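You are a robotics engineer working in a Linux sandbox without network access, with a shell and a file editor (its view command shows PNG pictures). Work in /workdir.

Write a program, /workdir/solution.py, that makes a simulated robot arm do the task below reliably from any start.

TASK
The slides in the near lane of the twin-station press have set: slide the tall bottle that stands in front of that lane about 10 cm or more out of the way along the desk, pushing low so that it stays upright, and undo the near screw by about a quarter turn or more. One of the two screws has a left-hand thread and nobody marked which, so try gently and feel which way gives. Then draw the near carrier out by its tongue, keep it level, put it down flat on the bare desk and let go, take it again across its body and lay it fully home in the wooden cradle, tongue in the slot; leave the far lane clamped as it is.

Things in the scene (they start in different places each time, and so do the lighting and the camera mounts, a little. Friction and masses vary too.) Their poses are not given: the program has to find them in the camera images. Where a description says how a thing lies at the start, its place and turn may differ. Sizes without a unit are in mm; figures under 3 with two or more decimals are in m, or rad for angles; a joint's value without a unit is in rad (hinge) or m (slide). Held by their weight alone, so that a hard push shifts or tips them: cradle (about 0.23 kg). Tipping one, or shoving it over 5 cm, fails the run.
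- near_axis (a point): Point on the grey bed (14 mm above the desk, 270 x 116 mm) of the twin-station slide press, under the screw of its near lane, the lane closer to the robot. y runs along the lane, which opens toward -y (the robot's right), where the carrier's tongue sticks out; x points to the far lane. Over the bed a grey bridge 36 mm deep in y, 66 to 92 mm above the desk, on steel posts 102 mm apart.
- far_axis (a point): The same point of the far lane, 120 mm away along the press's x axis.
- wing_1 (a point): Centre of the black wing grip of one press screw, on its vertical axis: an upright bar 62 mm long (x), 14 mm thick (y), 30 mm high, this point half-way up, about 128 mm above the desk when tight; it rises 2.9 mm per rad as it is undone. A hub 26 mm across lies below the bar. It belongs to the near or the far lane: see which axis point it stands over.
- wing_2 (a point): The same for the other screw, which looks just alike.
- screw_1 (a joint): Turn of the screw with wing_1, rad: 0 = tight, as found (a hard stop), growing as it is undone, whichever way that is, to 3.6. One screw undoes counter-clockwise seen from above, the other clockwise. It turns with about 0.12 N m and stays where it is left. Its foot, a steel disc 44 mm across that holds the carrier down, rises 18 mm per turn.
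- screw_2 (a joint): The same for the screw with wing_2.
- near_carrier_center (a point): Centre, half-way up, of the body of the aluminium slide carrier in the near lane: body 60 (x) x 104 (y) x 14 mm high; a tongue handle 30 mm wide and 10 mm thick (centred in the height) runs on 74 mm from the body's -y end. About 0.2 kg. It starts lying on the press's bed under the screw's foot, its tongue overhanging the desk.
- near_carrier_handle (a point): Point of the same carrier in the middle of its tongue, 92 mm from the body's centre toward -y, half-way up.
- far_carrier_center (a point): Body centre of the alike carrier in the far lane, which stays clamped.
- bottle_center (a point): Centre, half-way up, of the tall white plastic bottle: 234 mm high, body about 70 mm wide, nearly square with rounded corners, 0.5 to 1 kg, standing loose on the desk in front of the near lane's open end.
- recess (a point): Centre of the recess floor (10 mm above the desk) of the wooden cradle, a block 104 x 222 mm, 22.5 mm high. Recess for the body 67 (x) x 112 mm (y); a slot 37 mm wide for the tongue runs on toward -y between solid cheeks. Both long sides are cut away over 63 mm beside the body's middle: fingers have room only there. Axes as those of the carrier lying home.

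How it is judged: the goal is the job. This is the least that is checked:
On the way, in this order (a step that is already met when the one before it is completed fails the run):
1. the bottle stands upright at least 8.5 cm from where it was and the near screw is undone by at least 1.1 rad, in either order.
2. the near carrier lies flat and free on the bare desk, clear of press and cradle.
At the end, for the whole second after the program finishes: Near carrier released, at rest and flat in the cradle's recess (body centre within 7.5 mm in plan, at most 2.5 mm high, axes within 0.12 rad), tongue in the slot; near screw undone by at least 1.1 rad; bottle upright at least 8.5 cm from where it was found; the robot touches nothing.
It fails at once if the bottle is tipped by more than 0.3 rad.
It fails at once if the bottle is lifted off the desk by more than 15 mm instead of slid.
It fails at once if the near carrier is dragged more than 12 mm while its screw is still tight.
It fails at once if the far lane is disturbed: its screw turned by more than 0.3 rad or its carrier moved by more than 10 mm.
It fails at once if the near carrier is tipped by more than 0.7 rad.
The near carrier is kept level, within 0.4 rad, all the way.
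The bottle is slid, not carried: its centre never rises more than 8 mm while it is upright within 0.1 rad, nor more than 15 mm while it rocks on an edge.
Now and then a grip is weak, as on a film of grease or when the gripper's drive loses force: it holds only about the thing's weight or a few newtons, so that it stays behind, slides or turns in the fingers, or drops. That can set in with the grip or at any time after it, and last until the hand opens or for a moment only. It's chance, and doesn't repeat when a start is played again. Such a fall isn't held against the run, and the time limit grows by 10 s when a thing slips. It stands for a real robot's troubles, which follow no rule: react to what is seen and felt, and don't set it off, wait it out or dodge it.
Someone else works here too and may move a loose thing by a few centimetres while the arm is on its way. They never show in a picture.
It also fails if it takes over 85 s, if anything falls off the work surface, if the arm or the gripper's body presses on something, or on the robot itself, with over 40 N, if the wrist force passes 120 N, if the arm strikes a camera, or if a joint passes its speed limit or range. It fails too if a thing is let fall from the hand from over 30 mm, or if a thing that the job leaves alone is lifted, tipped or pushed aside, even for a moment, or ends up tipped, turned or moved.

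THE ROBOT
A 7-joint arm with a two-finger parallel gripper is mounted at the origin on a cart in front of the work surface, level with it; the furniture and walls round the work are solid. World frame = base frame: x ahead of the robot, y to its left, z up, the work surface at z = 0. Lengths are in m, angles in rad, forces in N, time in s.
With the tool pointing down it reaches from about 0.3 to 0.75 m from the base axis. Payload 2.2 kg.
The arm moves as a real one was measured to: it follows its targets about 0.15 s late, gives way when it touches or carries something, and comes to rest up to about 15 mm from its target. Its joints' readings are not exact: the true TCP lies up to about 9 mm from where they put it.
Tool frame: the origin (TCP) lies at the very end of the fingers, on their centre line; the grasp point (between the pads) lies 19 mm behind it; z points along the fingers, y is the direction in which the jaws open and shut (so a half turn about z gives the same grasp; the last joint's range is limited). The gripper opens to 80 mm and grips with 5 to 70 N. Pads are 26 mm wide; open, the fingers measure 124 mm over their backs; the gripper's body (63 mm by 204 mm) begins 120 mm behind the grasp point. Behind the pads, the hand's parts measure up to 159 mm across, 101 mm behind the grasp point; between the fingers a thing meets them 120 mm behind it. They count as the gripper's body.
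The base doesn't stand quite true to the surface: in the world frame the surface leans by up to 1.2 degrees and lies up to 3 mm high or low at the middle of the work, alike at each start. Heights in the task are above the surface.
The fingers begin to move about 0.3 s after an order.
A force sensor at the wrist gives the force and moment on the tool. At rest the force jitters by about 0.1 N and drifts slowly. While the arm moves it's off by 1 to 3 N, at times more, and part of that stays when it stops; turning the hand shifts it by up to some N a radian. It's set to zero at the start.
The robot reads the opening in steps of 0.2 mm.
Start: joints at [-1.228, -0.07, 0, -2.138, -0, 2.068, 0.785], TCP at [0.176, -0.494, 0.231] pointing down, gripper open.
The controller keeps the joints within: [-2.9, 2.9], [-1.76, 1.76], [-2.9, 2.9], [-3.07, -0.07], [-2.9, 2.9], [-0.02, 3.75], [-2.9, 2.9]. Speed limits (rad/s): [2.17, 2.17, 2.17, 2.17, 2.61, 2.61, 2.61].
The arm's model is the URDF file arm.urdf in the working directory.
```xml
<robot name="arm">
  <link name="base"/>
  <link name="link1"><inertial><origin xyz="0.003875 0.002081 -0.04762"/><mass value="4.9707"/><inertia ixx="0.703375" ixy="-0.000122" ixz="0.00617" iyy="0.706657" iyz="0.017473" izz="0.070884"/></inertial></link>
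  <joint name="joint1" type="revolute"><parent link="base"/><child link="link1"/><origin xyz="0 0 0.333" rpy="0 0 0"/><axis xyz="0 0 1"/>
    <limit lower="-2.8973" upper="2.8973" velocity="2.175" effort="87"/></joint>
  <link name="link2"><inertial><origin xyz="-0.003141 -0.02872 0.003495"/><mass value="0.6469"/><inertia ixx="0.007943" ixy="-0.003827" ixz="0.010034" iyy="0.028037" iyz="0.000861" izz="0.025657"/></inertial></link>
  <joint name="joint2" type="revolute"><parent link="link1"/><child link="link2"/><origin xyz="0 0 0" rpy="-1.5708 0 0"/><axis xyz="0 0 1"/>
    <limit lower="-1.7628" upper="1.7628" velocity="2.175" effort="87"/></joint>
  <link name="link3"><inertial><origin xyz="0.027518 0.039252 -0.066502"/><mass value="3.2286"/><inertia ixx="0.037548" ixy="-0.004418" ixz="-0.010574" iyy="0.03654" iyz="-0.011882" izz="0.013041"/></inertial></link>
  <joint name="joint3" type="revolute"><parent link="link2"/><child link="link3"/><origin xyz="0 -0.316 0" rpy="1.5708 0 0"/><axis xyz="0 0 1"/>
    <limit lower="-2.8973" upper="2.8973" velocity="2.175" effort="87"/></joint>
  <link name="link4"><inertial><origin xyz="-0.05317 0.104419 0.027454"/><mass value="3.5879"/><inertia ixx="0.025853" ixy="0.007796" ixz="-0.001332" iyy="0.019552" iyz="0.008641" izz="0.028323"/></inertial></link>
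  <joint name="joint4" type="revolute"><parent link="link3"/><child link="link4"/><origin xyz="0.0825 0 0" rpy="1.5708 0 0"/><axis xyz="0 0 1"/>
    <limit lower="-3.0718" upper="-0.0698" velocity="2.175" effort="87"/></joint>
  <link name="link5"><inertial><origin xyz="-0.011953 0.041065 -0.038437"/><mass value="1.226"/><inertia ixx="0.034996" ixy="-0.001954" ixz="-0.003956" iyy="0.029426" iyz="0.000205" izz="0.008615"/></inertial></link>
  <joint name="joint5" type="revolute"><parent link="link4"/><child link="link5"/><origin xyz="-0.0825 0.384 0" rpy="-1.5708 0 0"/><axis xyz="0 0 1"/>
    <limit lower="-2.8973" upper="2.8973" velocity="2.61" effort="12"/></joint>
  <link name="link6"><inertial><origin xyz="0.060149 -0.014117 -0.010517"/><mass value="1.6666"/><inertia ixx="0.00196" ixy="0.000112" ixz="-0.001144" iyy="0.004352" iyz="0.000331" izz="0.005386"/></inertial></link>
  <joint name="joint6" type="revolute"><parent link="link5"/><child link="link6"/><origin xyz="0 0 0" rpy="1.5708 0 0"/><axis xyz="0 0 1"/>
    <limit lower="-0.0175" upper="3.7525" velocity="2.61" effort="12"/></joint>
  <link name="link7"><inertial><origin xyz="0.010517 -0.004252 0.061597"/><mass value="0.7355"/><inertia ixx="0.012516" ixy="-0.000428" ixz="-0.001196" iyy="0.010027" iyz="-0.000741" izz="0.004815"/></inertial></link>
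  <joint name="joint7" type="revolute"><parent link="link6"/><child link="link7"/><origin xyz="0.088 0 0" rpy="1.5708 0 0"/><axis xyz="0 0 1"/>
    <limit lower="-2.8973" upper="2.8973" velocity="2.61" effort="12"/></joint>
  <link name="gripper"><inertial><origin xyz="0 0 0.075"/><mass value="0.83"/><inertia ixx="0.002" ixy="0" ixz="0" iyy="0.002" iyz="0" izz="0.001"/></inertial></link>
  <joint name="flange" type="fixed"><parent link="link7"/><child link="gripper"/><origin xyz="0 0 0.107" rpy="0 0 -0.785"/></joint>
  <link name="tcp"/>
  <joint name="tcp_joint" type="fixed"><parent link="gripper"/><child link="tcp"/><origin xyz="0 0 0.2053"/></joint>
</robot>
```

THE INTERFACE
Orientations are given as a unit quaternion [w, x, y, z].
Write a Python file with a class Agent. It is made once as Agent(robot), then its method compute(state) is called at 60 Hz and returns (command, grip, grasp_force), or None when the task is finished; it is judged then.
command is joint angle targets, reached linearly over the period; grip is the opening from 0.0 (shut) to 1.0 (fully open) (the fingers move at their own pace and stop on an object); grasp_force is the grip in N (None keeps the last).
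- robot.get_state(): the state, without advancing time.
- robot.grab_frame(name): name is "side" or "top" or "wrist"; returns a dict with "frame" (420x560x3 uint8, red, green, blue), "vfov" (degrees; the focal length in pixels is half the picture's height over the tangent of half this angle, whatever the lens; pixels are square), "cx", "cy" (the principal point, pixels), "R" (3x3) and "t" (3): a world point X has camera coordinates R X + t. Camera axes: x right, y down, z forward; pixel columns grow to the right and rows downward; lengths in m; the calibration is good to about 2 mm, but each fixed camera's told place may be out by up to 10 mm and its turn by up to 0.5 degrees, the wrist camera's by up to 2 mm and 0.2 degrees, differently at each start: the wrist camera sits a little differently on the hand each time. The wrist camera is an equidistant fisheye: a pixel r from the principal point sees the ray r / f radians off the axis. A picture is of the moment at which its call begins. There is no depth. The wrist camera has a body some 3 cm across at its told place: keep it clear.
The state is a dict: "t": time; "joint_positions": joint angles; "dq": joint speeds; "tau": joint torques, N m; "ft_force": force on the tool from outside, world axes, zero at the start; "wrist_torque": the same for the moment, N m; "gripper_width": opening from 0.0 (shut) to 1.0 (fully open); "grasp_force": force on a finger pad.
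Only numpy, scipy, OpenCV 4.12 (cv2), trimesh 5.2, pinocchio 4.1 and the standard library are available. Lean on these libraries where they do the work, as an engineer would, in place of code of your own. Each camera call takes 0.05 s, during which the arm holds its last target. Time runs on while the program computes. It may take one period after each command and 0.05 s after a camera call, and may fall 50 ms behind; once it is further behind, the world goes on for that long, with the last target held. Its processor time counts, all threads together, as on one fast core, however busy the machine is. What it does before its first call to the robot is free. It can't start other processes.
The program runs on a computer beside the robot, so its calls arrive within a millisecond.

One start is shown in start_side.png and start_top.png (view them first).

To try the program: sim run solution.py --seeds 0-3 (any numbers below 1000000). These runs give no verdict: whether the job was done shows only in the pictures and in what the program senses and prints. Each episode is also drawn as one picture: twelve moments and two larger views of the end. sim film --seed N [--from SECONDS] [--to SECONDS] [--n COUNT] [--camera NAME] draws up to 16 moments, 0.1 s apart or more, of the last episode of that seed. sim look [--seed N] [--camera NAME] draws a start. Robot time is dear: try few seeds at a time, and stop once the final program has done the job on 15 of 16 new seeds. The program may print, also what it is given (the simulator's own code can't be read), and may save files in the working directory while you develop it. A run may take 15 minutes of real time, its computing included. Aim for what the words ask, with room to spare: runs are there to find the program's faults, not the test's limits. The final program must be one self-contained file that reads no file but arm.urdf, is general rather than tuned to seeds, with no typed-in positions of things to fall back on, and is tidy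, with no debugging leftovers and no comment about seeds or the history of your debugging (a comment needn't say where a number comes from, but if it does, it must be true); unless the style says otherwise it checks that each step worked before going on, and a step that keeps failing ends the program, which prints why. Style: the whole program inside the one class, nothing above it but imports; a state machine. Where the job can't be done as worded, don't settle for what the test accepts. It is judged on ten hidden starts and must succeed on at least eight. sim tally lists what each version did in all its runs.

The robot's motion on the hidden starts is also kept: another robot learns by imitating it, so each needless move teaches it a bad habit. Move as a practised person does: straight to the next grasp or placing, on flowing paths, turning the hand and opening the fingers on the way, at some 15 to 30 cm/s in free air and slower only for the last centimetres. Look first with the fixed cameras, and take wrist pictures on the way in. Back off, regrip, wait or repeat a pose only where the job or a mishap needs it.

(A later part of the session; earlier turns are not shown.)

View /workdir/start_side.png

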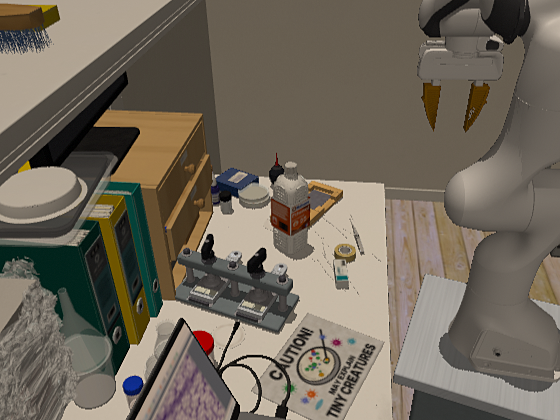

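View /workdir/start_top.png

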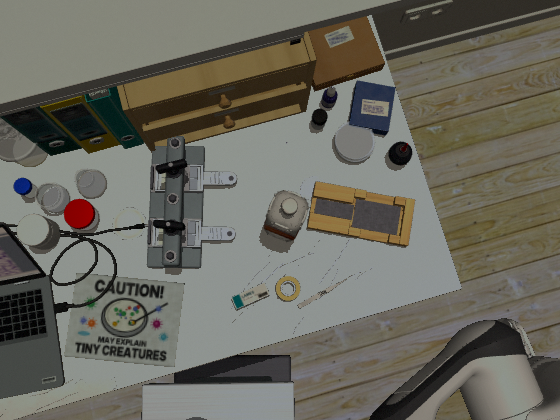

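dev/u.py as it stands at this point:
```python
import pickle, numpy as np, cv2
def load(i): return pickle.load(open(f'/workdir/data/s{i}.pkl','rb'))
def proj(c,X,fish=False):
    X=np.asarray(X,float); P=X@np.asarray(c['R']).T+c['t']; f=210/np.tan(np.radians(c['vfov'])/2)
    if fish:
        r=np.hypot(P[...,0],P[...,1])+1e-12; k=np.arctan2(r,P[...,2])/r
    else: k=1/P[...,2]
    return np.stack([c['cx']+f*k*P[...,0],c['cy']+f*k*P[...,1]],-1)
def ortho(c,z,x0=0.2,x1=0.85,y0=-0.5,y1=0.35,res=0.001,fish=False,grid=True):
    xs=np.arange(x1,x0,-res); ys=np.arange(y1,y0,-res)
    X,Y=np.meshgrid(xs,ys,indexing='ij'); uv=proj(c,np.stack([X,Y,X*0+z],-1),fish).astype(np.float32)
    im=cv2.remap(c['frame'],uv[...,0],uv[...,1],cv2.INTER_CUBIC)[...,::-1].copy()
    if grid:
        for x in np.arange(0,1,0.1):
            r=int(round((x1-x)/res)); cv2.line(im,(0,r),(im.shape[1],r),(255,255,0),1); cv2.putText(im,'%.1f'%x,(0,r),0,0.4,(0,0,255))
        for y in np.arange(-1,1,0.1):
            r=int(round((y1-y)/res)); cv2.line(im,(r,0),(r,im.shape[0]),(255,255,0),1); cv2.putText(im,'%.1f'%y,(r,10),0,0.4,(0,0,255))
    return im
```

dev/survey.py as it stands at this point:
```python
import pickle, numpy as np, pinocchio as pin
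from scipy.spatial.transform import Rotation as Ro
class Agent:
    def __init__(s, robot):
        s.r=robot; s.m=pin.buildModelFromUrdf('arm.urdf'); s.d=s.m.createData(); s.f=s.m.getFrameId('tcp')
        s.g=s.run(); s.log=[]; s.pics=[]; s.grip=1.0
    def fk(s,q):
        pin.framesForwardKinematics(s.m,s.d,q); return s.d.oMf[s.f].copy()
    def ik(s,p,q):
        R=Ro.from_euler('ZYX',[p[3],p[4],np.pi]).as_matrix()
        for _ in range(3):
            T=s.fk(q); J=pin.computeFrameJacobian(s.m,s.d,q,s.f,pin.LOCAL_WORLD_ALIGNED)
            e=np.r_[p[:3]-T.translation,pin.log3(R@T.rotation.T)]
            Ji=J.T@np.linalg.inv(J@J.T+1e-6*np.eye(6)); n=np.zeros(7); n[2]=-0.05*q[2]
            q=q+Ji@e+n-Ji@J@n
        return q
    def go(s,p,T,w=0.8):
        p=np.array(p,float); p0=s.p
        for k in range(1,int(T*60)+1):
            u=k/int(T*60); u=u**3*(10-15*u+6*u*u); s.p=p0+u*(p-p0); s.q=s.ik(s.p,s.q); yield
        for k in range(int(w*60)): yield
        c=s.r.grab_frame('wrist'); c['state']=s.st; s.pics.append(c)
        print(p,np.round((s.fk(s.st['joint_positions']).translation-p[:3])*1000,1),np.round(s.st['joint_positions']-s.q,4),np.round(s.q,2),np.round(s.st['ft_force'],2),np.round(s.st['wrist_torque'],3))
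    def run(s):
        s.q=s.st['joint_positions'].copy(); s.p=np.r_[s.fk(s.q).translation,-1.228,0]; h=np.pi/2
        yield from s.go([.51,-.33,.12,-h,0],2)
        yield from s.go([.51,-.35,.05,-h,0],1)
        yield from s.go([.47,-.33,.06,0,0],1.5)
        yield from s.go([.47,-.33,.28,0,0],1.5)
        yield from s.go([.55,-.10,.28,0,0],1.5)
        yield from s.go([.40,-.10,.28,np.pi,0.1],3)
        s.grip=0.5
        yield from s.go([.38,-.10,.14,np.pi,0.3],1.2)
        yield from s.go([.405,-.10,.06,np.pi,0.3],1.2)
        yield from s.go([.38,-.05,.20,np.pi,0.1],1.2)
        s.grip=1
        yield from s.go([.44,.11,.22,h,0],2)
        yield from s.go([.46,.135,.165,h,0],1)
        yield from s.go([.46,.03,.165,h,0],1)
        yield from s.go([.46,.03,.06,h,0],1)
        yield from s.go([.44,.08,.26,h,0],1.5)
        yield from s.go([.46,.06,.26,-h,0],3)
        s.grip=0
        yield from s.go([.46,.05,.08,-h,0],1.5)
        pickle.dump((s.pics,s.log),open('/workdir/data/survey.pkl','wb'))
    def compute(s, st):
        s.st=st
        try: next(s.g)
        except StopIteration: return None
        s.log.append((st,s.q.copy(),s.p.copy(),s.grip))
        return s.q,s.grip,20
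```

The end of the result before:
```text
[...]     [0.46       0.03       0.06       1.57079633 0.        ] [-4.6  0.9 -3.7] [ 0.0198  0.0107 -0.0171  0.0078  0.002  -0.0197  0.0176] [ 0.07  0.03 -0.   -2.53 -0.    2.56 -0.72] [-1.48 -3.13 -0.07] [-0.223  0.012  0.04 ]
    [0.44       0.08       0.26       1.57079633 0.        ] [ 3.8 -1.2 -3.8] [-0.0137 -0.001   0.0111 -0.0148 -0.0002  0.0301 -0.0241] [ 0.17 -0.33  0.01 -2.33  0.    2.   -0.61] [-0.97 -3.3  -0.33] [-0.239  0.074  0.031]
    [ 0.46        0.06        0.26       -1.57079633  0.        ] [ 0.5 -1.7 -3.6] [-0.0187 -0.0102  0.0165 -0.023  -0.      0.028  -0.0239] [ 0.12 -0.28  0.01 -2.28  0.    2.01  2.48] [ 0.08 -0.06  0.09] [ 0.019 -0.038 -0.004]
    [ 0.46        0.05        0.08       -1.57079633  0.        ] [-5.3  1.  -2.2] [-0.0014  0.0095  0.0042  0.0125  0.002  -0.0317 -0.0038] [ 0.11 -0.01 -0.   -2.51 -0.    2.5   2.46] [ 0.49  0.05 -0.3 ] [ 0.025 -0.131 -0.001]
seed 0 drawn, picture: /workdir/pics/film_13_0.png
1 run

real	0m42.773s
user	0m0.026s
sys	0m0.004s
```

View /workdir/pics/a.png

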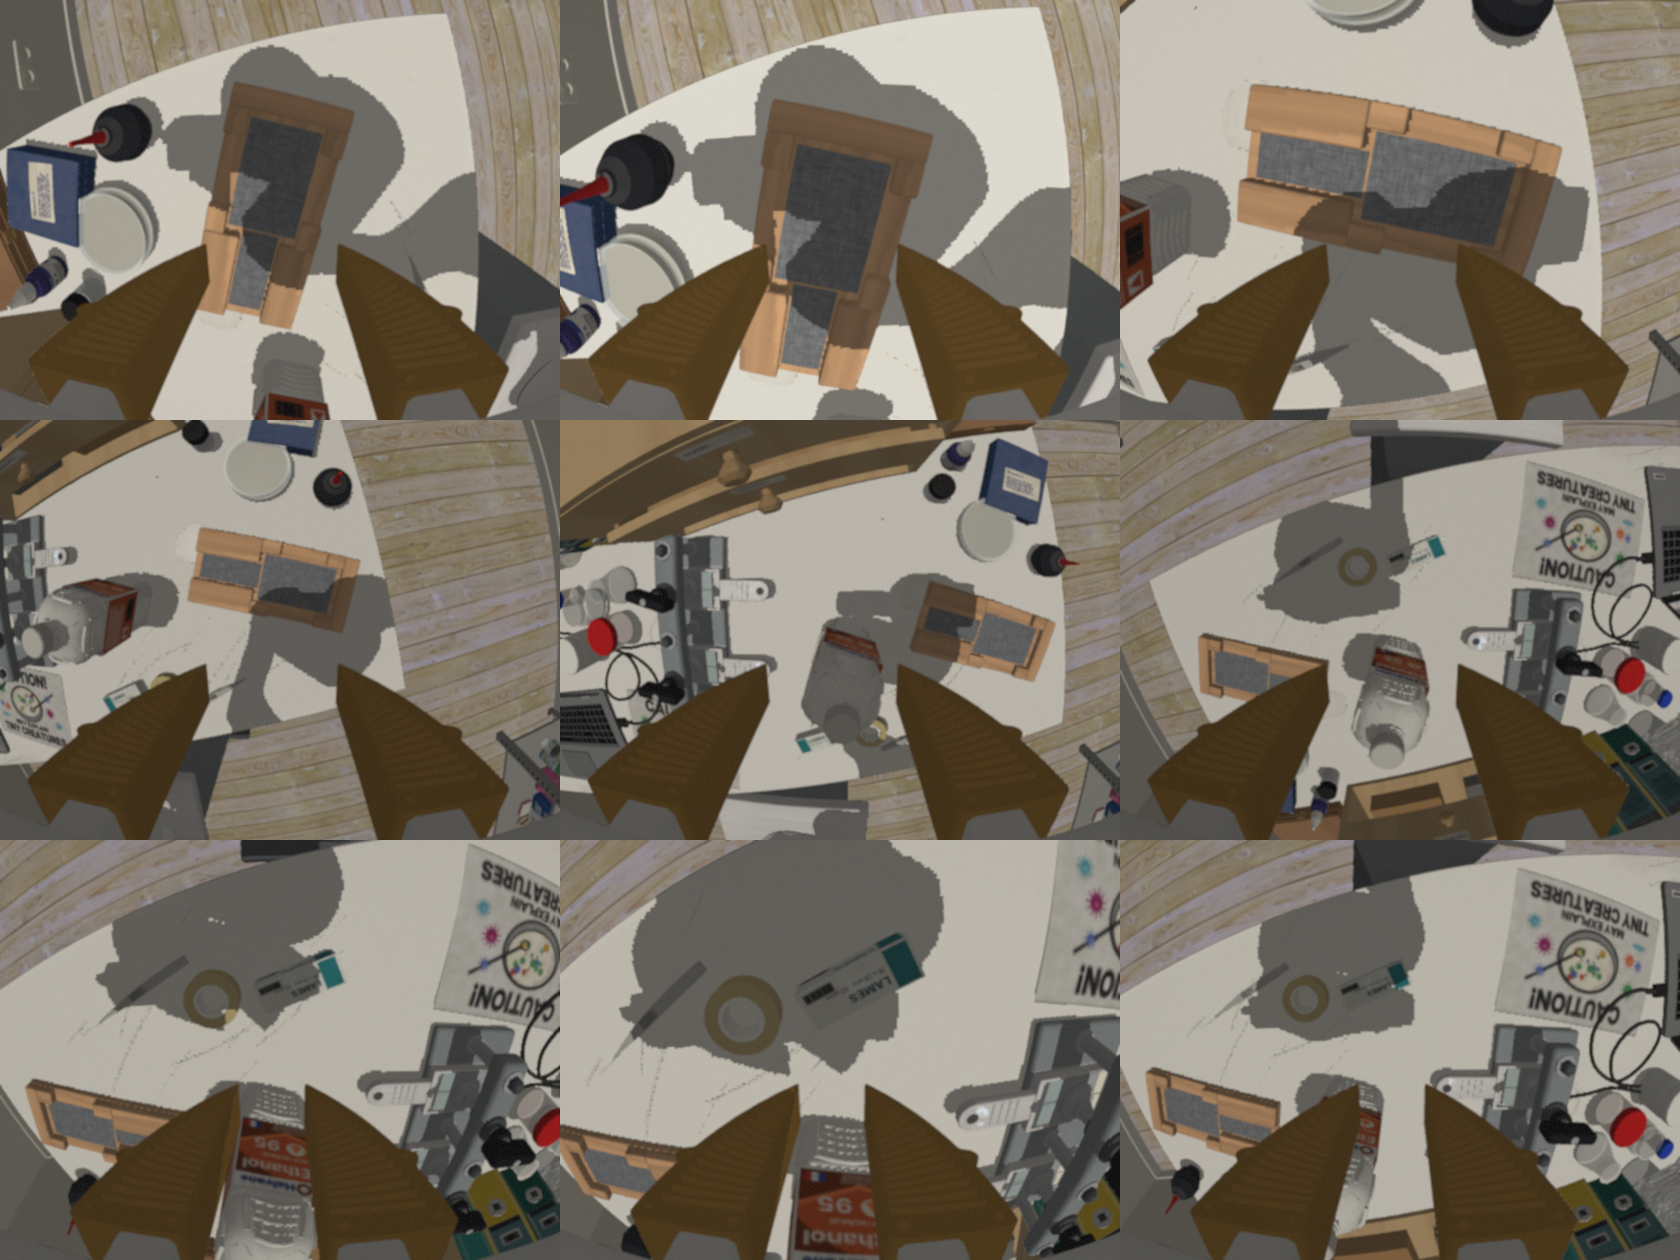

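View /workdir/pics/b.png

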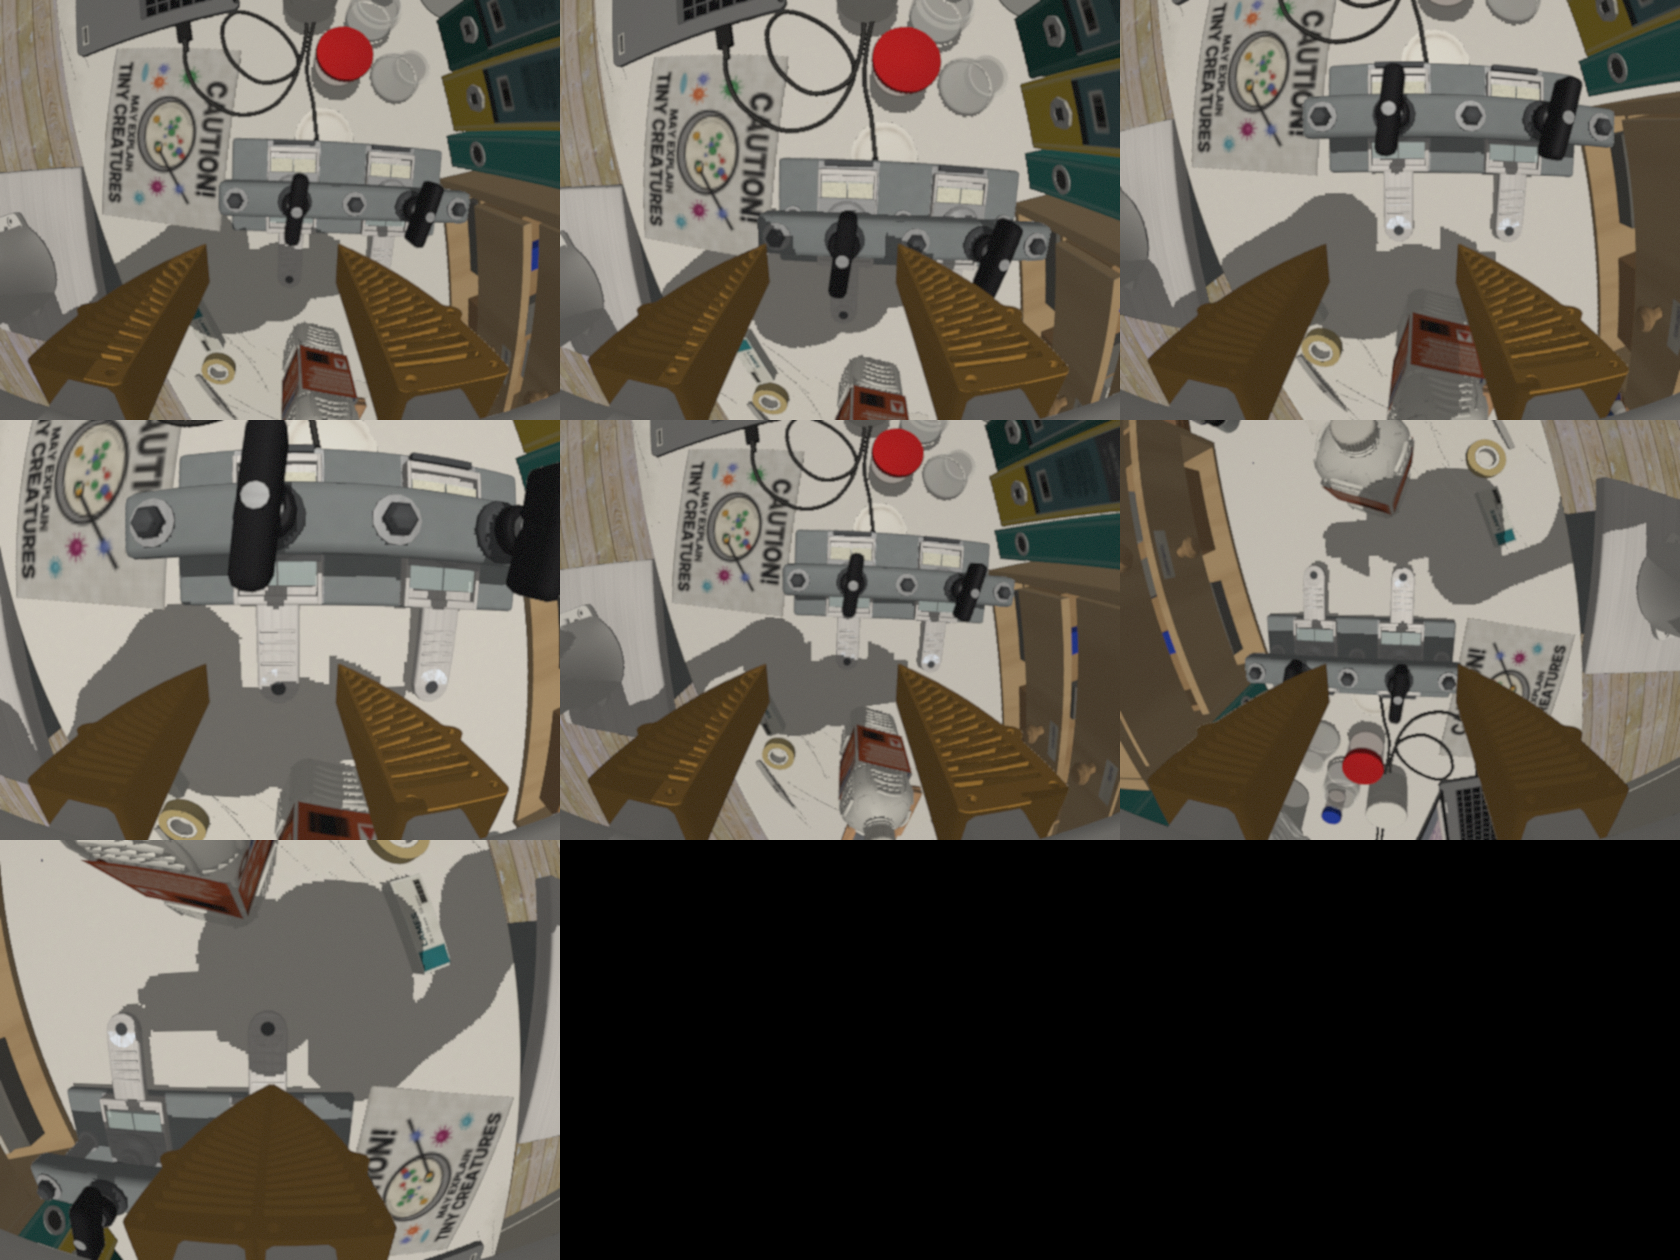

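```bash
cd /workdir/dev; cat >> u.py <<'E'
def plot(rows,path,t=None,W=1500,H=170):
    out=[]; cols=[(0,0,255),(0,150,0),(255,0,0),(0,0,0),(200,0,200),(0,160,200),(160,160,0)]
    for name,Y in rows:
        Y=np.asarray(Y,float); Y=Y.reshape(len(Y),-1); im=np.full((H,W,3),255,np.uint8); lo,hi=Y.min(),Y.max()+1e-9
        x=(t-t[0])/(t[-1]-t[0])*(W-1)
        for s in range(int(t[0])+1,int(t[-1])+1):
            xx=int((s-t[0])/(t[-1]-t[0])*(W-1)); cv2.line(im,(xx,0),(xx,H),(225,225,225)); cv2.putText(im,str(s),(xx,H-3),0,0.35,(90,90,90))
        y0=int(H-8-(0-lo)/(hi-lo)*(H-16)); cv2.line(im,(0,y0),(W,y0),(190,190,190))
        for k in range(Y.shape[1]):
            cv2.polylines(im,[np.c_[x,H-8-(Y[:,k]-lo)/(hi-lo)*(H-16)].astype(np.int32)],False,cols[k],1,cv2.LINE_AA)
        cv2.putText(im,'%s [%.4g, %.4g]'%(name,lo,hi),(5,14),0,0.5,(0,0,0)); im[-1]=0; out.append(im)
    cv2.imwrite(path,np.vstack(out))
E
cat > id.py <<'E'
from u import *
import pinocchio as pin
np.set_printoptions(precision=4,suppress=True,linewidth=150)
P,L=pickle.load(open('/workdir/data/survey.pkl','rb'))
m=pin.buildModelFromUrdf('../arm.urdf'); d=m.createData(); f=m.getFrameId('tcp')
t=np.array([l[0]['t'] for l in L]); q=np.array([l[0]['joint_positions'] for l in L]); dq=np.array([l[0]['dq'] for l in L]); qd=np.array([l[1] for l in L]); tau=np.array([l[0]['tau'] for l in L])
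g=np.array([pin.computeGeneralizedGravity(m,d,x).copy() for x in q])
J=np.array([pin.computeFrameJacobian(m,d,x,f,pin.LOCAL_WORLD_ALIGNED).copy() for x in q])
e=np.einsum('nij,nj->ni',J,qd-q)
plot([('e123',(qd-q)[:,:4]),('e567',(qd-q)[:,4:]),('dq',dq),('tau-g',tau-g),('epos',e[:,:3]),('erot',e[:,3:5]),('F',[l[0]['ft_force'] for l in L]),('M',[l[0]['wrist_torque'] for l in L]),('grip',[(l[3],l[0]['gripper_width']) for l in L])],'../pics/a.png',t)
for p in P[:3]:
    pin.framesForwardKinematics(m,d,p['state']['joint_positions']); T=d.oMf[f]; R=np.array(p['R'])
    print(T.rotation.T@(-R.T@p['t']-T.translation),(R@T.rotation).tolist())
from scipy.optimize import least_squares
ddq=np.gradient(cv2.GaussianBlur(dq,(1,7),1.2),t,axis=0)
Mq=np.array([pin.rnea(m,d,a,b,c).copy() for a,b,c in zip(q,dq,ddq)])-g
ok=(qd[:,6]>-2.85)
for fr in ('gripper','tcp'):
  Jf=np.array([pin.computeFrameJacobian(m,d,x,m.getFrameId(fr),pin.LOCAL_WORLD_ALIGNED).copy() for x in q])
  for lag in (1,2,3,4):
    E=np.roll(qd,lag,0)-q
    JE=np.einsum('nij,nj->ni',Jf,E); JV=np.einsum('nij,nj->ni',Jf,dq)
    def res(x):
        Kq=np.r_[40,x[:6]]; D=x[6:13]; kx=np.repeat(x[13:15],3); dx=np.repeat(x[15:17],3); F=x[17:24]
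        r=Kq*E-D*dq+np.einsum('nij,ni->nj',Jf,kx*JE-dx*JV)-F*np.sign(dq)-x[24]*Mq-x[25]*Jf[:,2]-x[26]*ddq
        return (r*(np.abs(dq)>0.02)*ok[:,None])[10:].ravel()
    r=least_squares(res,np.ones(27)); print(fr,lag,np.sqrt(np.mean(r.fun**2)),r.x)
E
python id.py
cat > v2.py <<'E'
from u import *
P,L=pickle.load(open('/workdir/data/survey.pkl','rb'))
z=lambda i,a,b,c,d,s: cv2.resize(P[i]['frame'][a:b,c:d,::-1],None,fx=s,fy=s,interpolation=cv2.INTER_CUBIC)
cv2.imwrite('../pics/b.png',np.vstack([z(2,70,290,100,460,4),z(12,10,290,110,470,4)]))
E
python v2.py
```

View /workdir/pics/a.png

View /workdir/pics/b.png

View /workdir/pics/film_13_0.png

```text
[ 0.0787  0.009  -0.1853] [[-0.0002834528653254993, 0.9999999575957956, 6.680481693817534e-05], [-0.9640262147439561, -0.0002554988118111929, -0.26580705785738873], [-0.2658070295175002, -0.0001397453669729686, 0.9640262462870599]]
[ 0.0787  0.009  -0.1854] [[-0.00027571832120909805, 0.9999999553752243, 0.00011501723011245502], [-0.9640314726217527, -0.00023523094940258103, -0.26578800661644053], [-0.2657879677000974, -0.00018416285270382243, 0.964031494459544]]
[ 0.0787  0.009  -0.1853] [[-0.0002920583242023208, 0.9999999544013163, 7.680693572558127e-05], [-0.964029797934841, -0.00026113811215521394, -0.2657940565562004], [-0.2657940243791219, -0.0001516715414683106, 0.9640298302439085]]
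gripper 1 0.05756793382078539 [ 3.8494  5.6701  1.6632  2.9132  3.1888  2.5813  5.3732  0.8375  0.9048  0.5451  0.489   0.4577  0.4461 56.1332  0.1852  6.1924  0.0544  0.7402
  0.1216  0.073   0.0841  0.0599  0.0885  0.0645  0.1612  0.1997  0.0388]
gripper 2 0.05484642716114697 [ 4.2354  7.6417  2.2487  3.6218  3.7739  2.4033  4.8171  0.9939  1.1322  0.7083  0.5238  0.4786  0.3665 85.683   0.7758  8.2437  0.1621  0.7484
  0.1508  0.1021  0.1169  0.0795  0.1138  0.0726  0.2002  0.2955  0.0338]
gripper 3 0.05299995528599901 [  4.7939  10.1982   3.2198   4.7375   4.6512   2.3581   4.2834   1.2211   1.3777   0.9411   0.5844   0.5124   0.3091 124.9409   1.6065  10.2
   0.2912   0.7558   0.1877   0.1402   0.1609   0.1084   0.1516   0.0882   0.2439   0.422    0.0295]
gripper 4 0.051967913561551796 [  5.2862  12.8134   4.3309   5.7806   5.5456   2.433    3.7499   1.4585   1.5609   1.171    0.6042   0.5194   0.2688 166.096    2.4991  11.0582
   0.402    0.7611   0.2197   0.1796   0.2059   0.135    0.1907   0.1073   0.2758   0.5514   0.0229]
tcp 1 0.057876925729387615 [ 3.4059  3.7541  0.0776  2.222   2.5303  2.6695  5.3513  0.6271  0.6297  0.1094  0.3933  0.3926  0.4784 19.7747 -0.8076  1.8702 -0.1488  0.7202
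  0.0562  0.0503  0.0248  0.0489  0.0792  0.0445  0.0739  0.0914  0.0317]
tcp 2 0.05590979396409442 [ 3.3153  4.1993 -0.2287  1.997   2.4604  2.1642  4.7347  0.6057  0.6539  0.069   0.3241  0.3486  0.353  22.8869 -0.8804  1.8092 -0.149   0.7234
  0.05    0.0585  0.0244  0.0453  0.0777  0.0314  0.0686  0.0998  0.0219]
tcp 3 0.055332849479968506 [ 3.3176  4.7783 -0.3434  1.9406  2.4871  1.508   4.1197  0.6012  0.6673  0.0724  0.2811  0.3164  0.2205 25.1259 -0.9186  1.5354 -0.1407  0.7253
  0.0451  0.069   0.0258  0.0451  0.0787  0.0162  0.0617  0.1057  0.0142]
tcp 4 0.055828159856781676 [ 3.4262  5.4892 -0.2626  2.1256  2.6414  0.7636  3.507   0.6111  0.6694  0.1109  0.2659  0.2954  0.0967 26.504  -0.9114  1.087  -0.1239  0.7258
  0.0417  0.0818  0.029   0.0498  0.0832  0.0003  0.0539  0.1096  0.0088]
```

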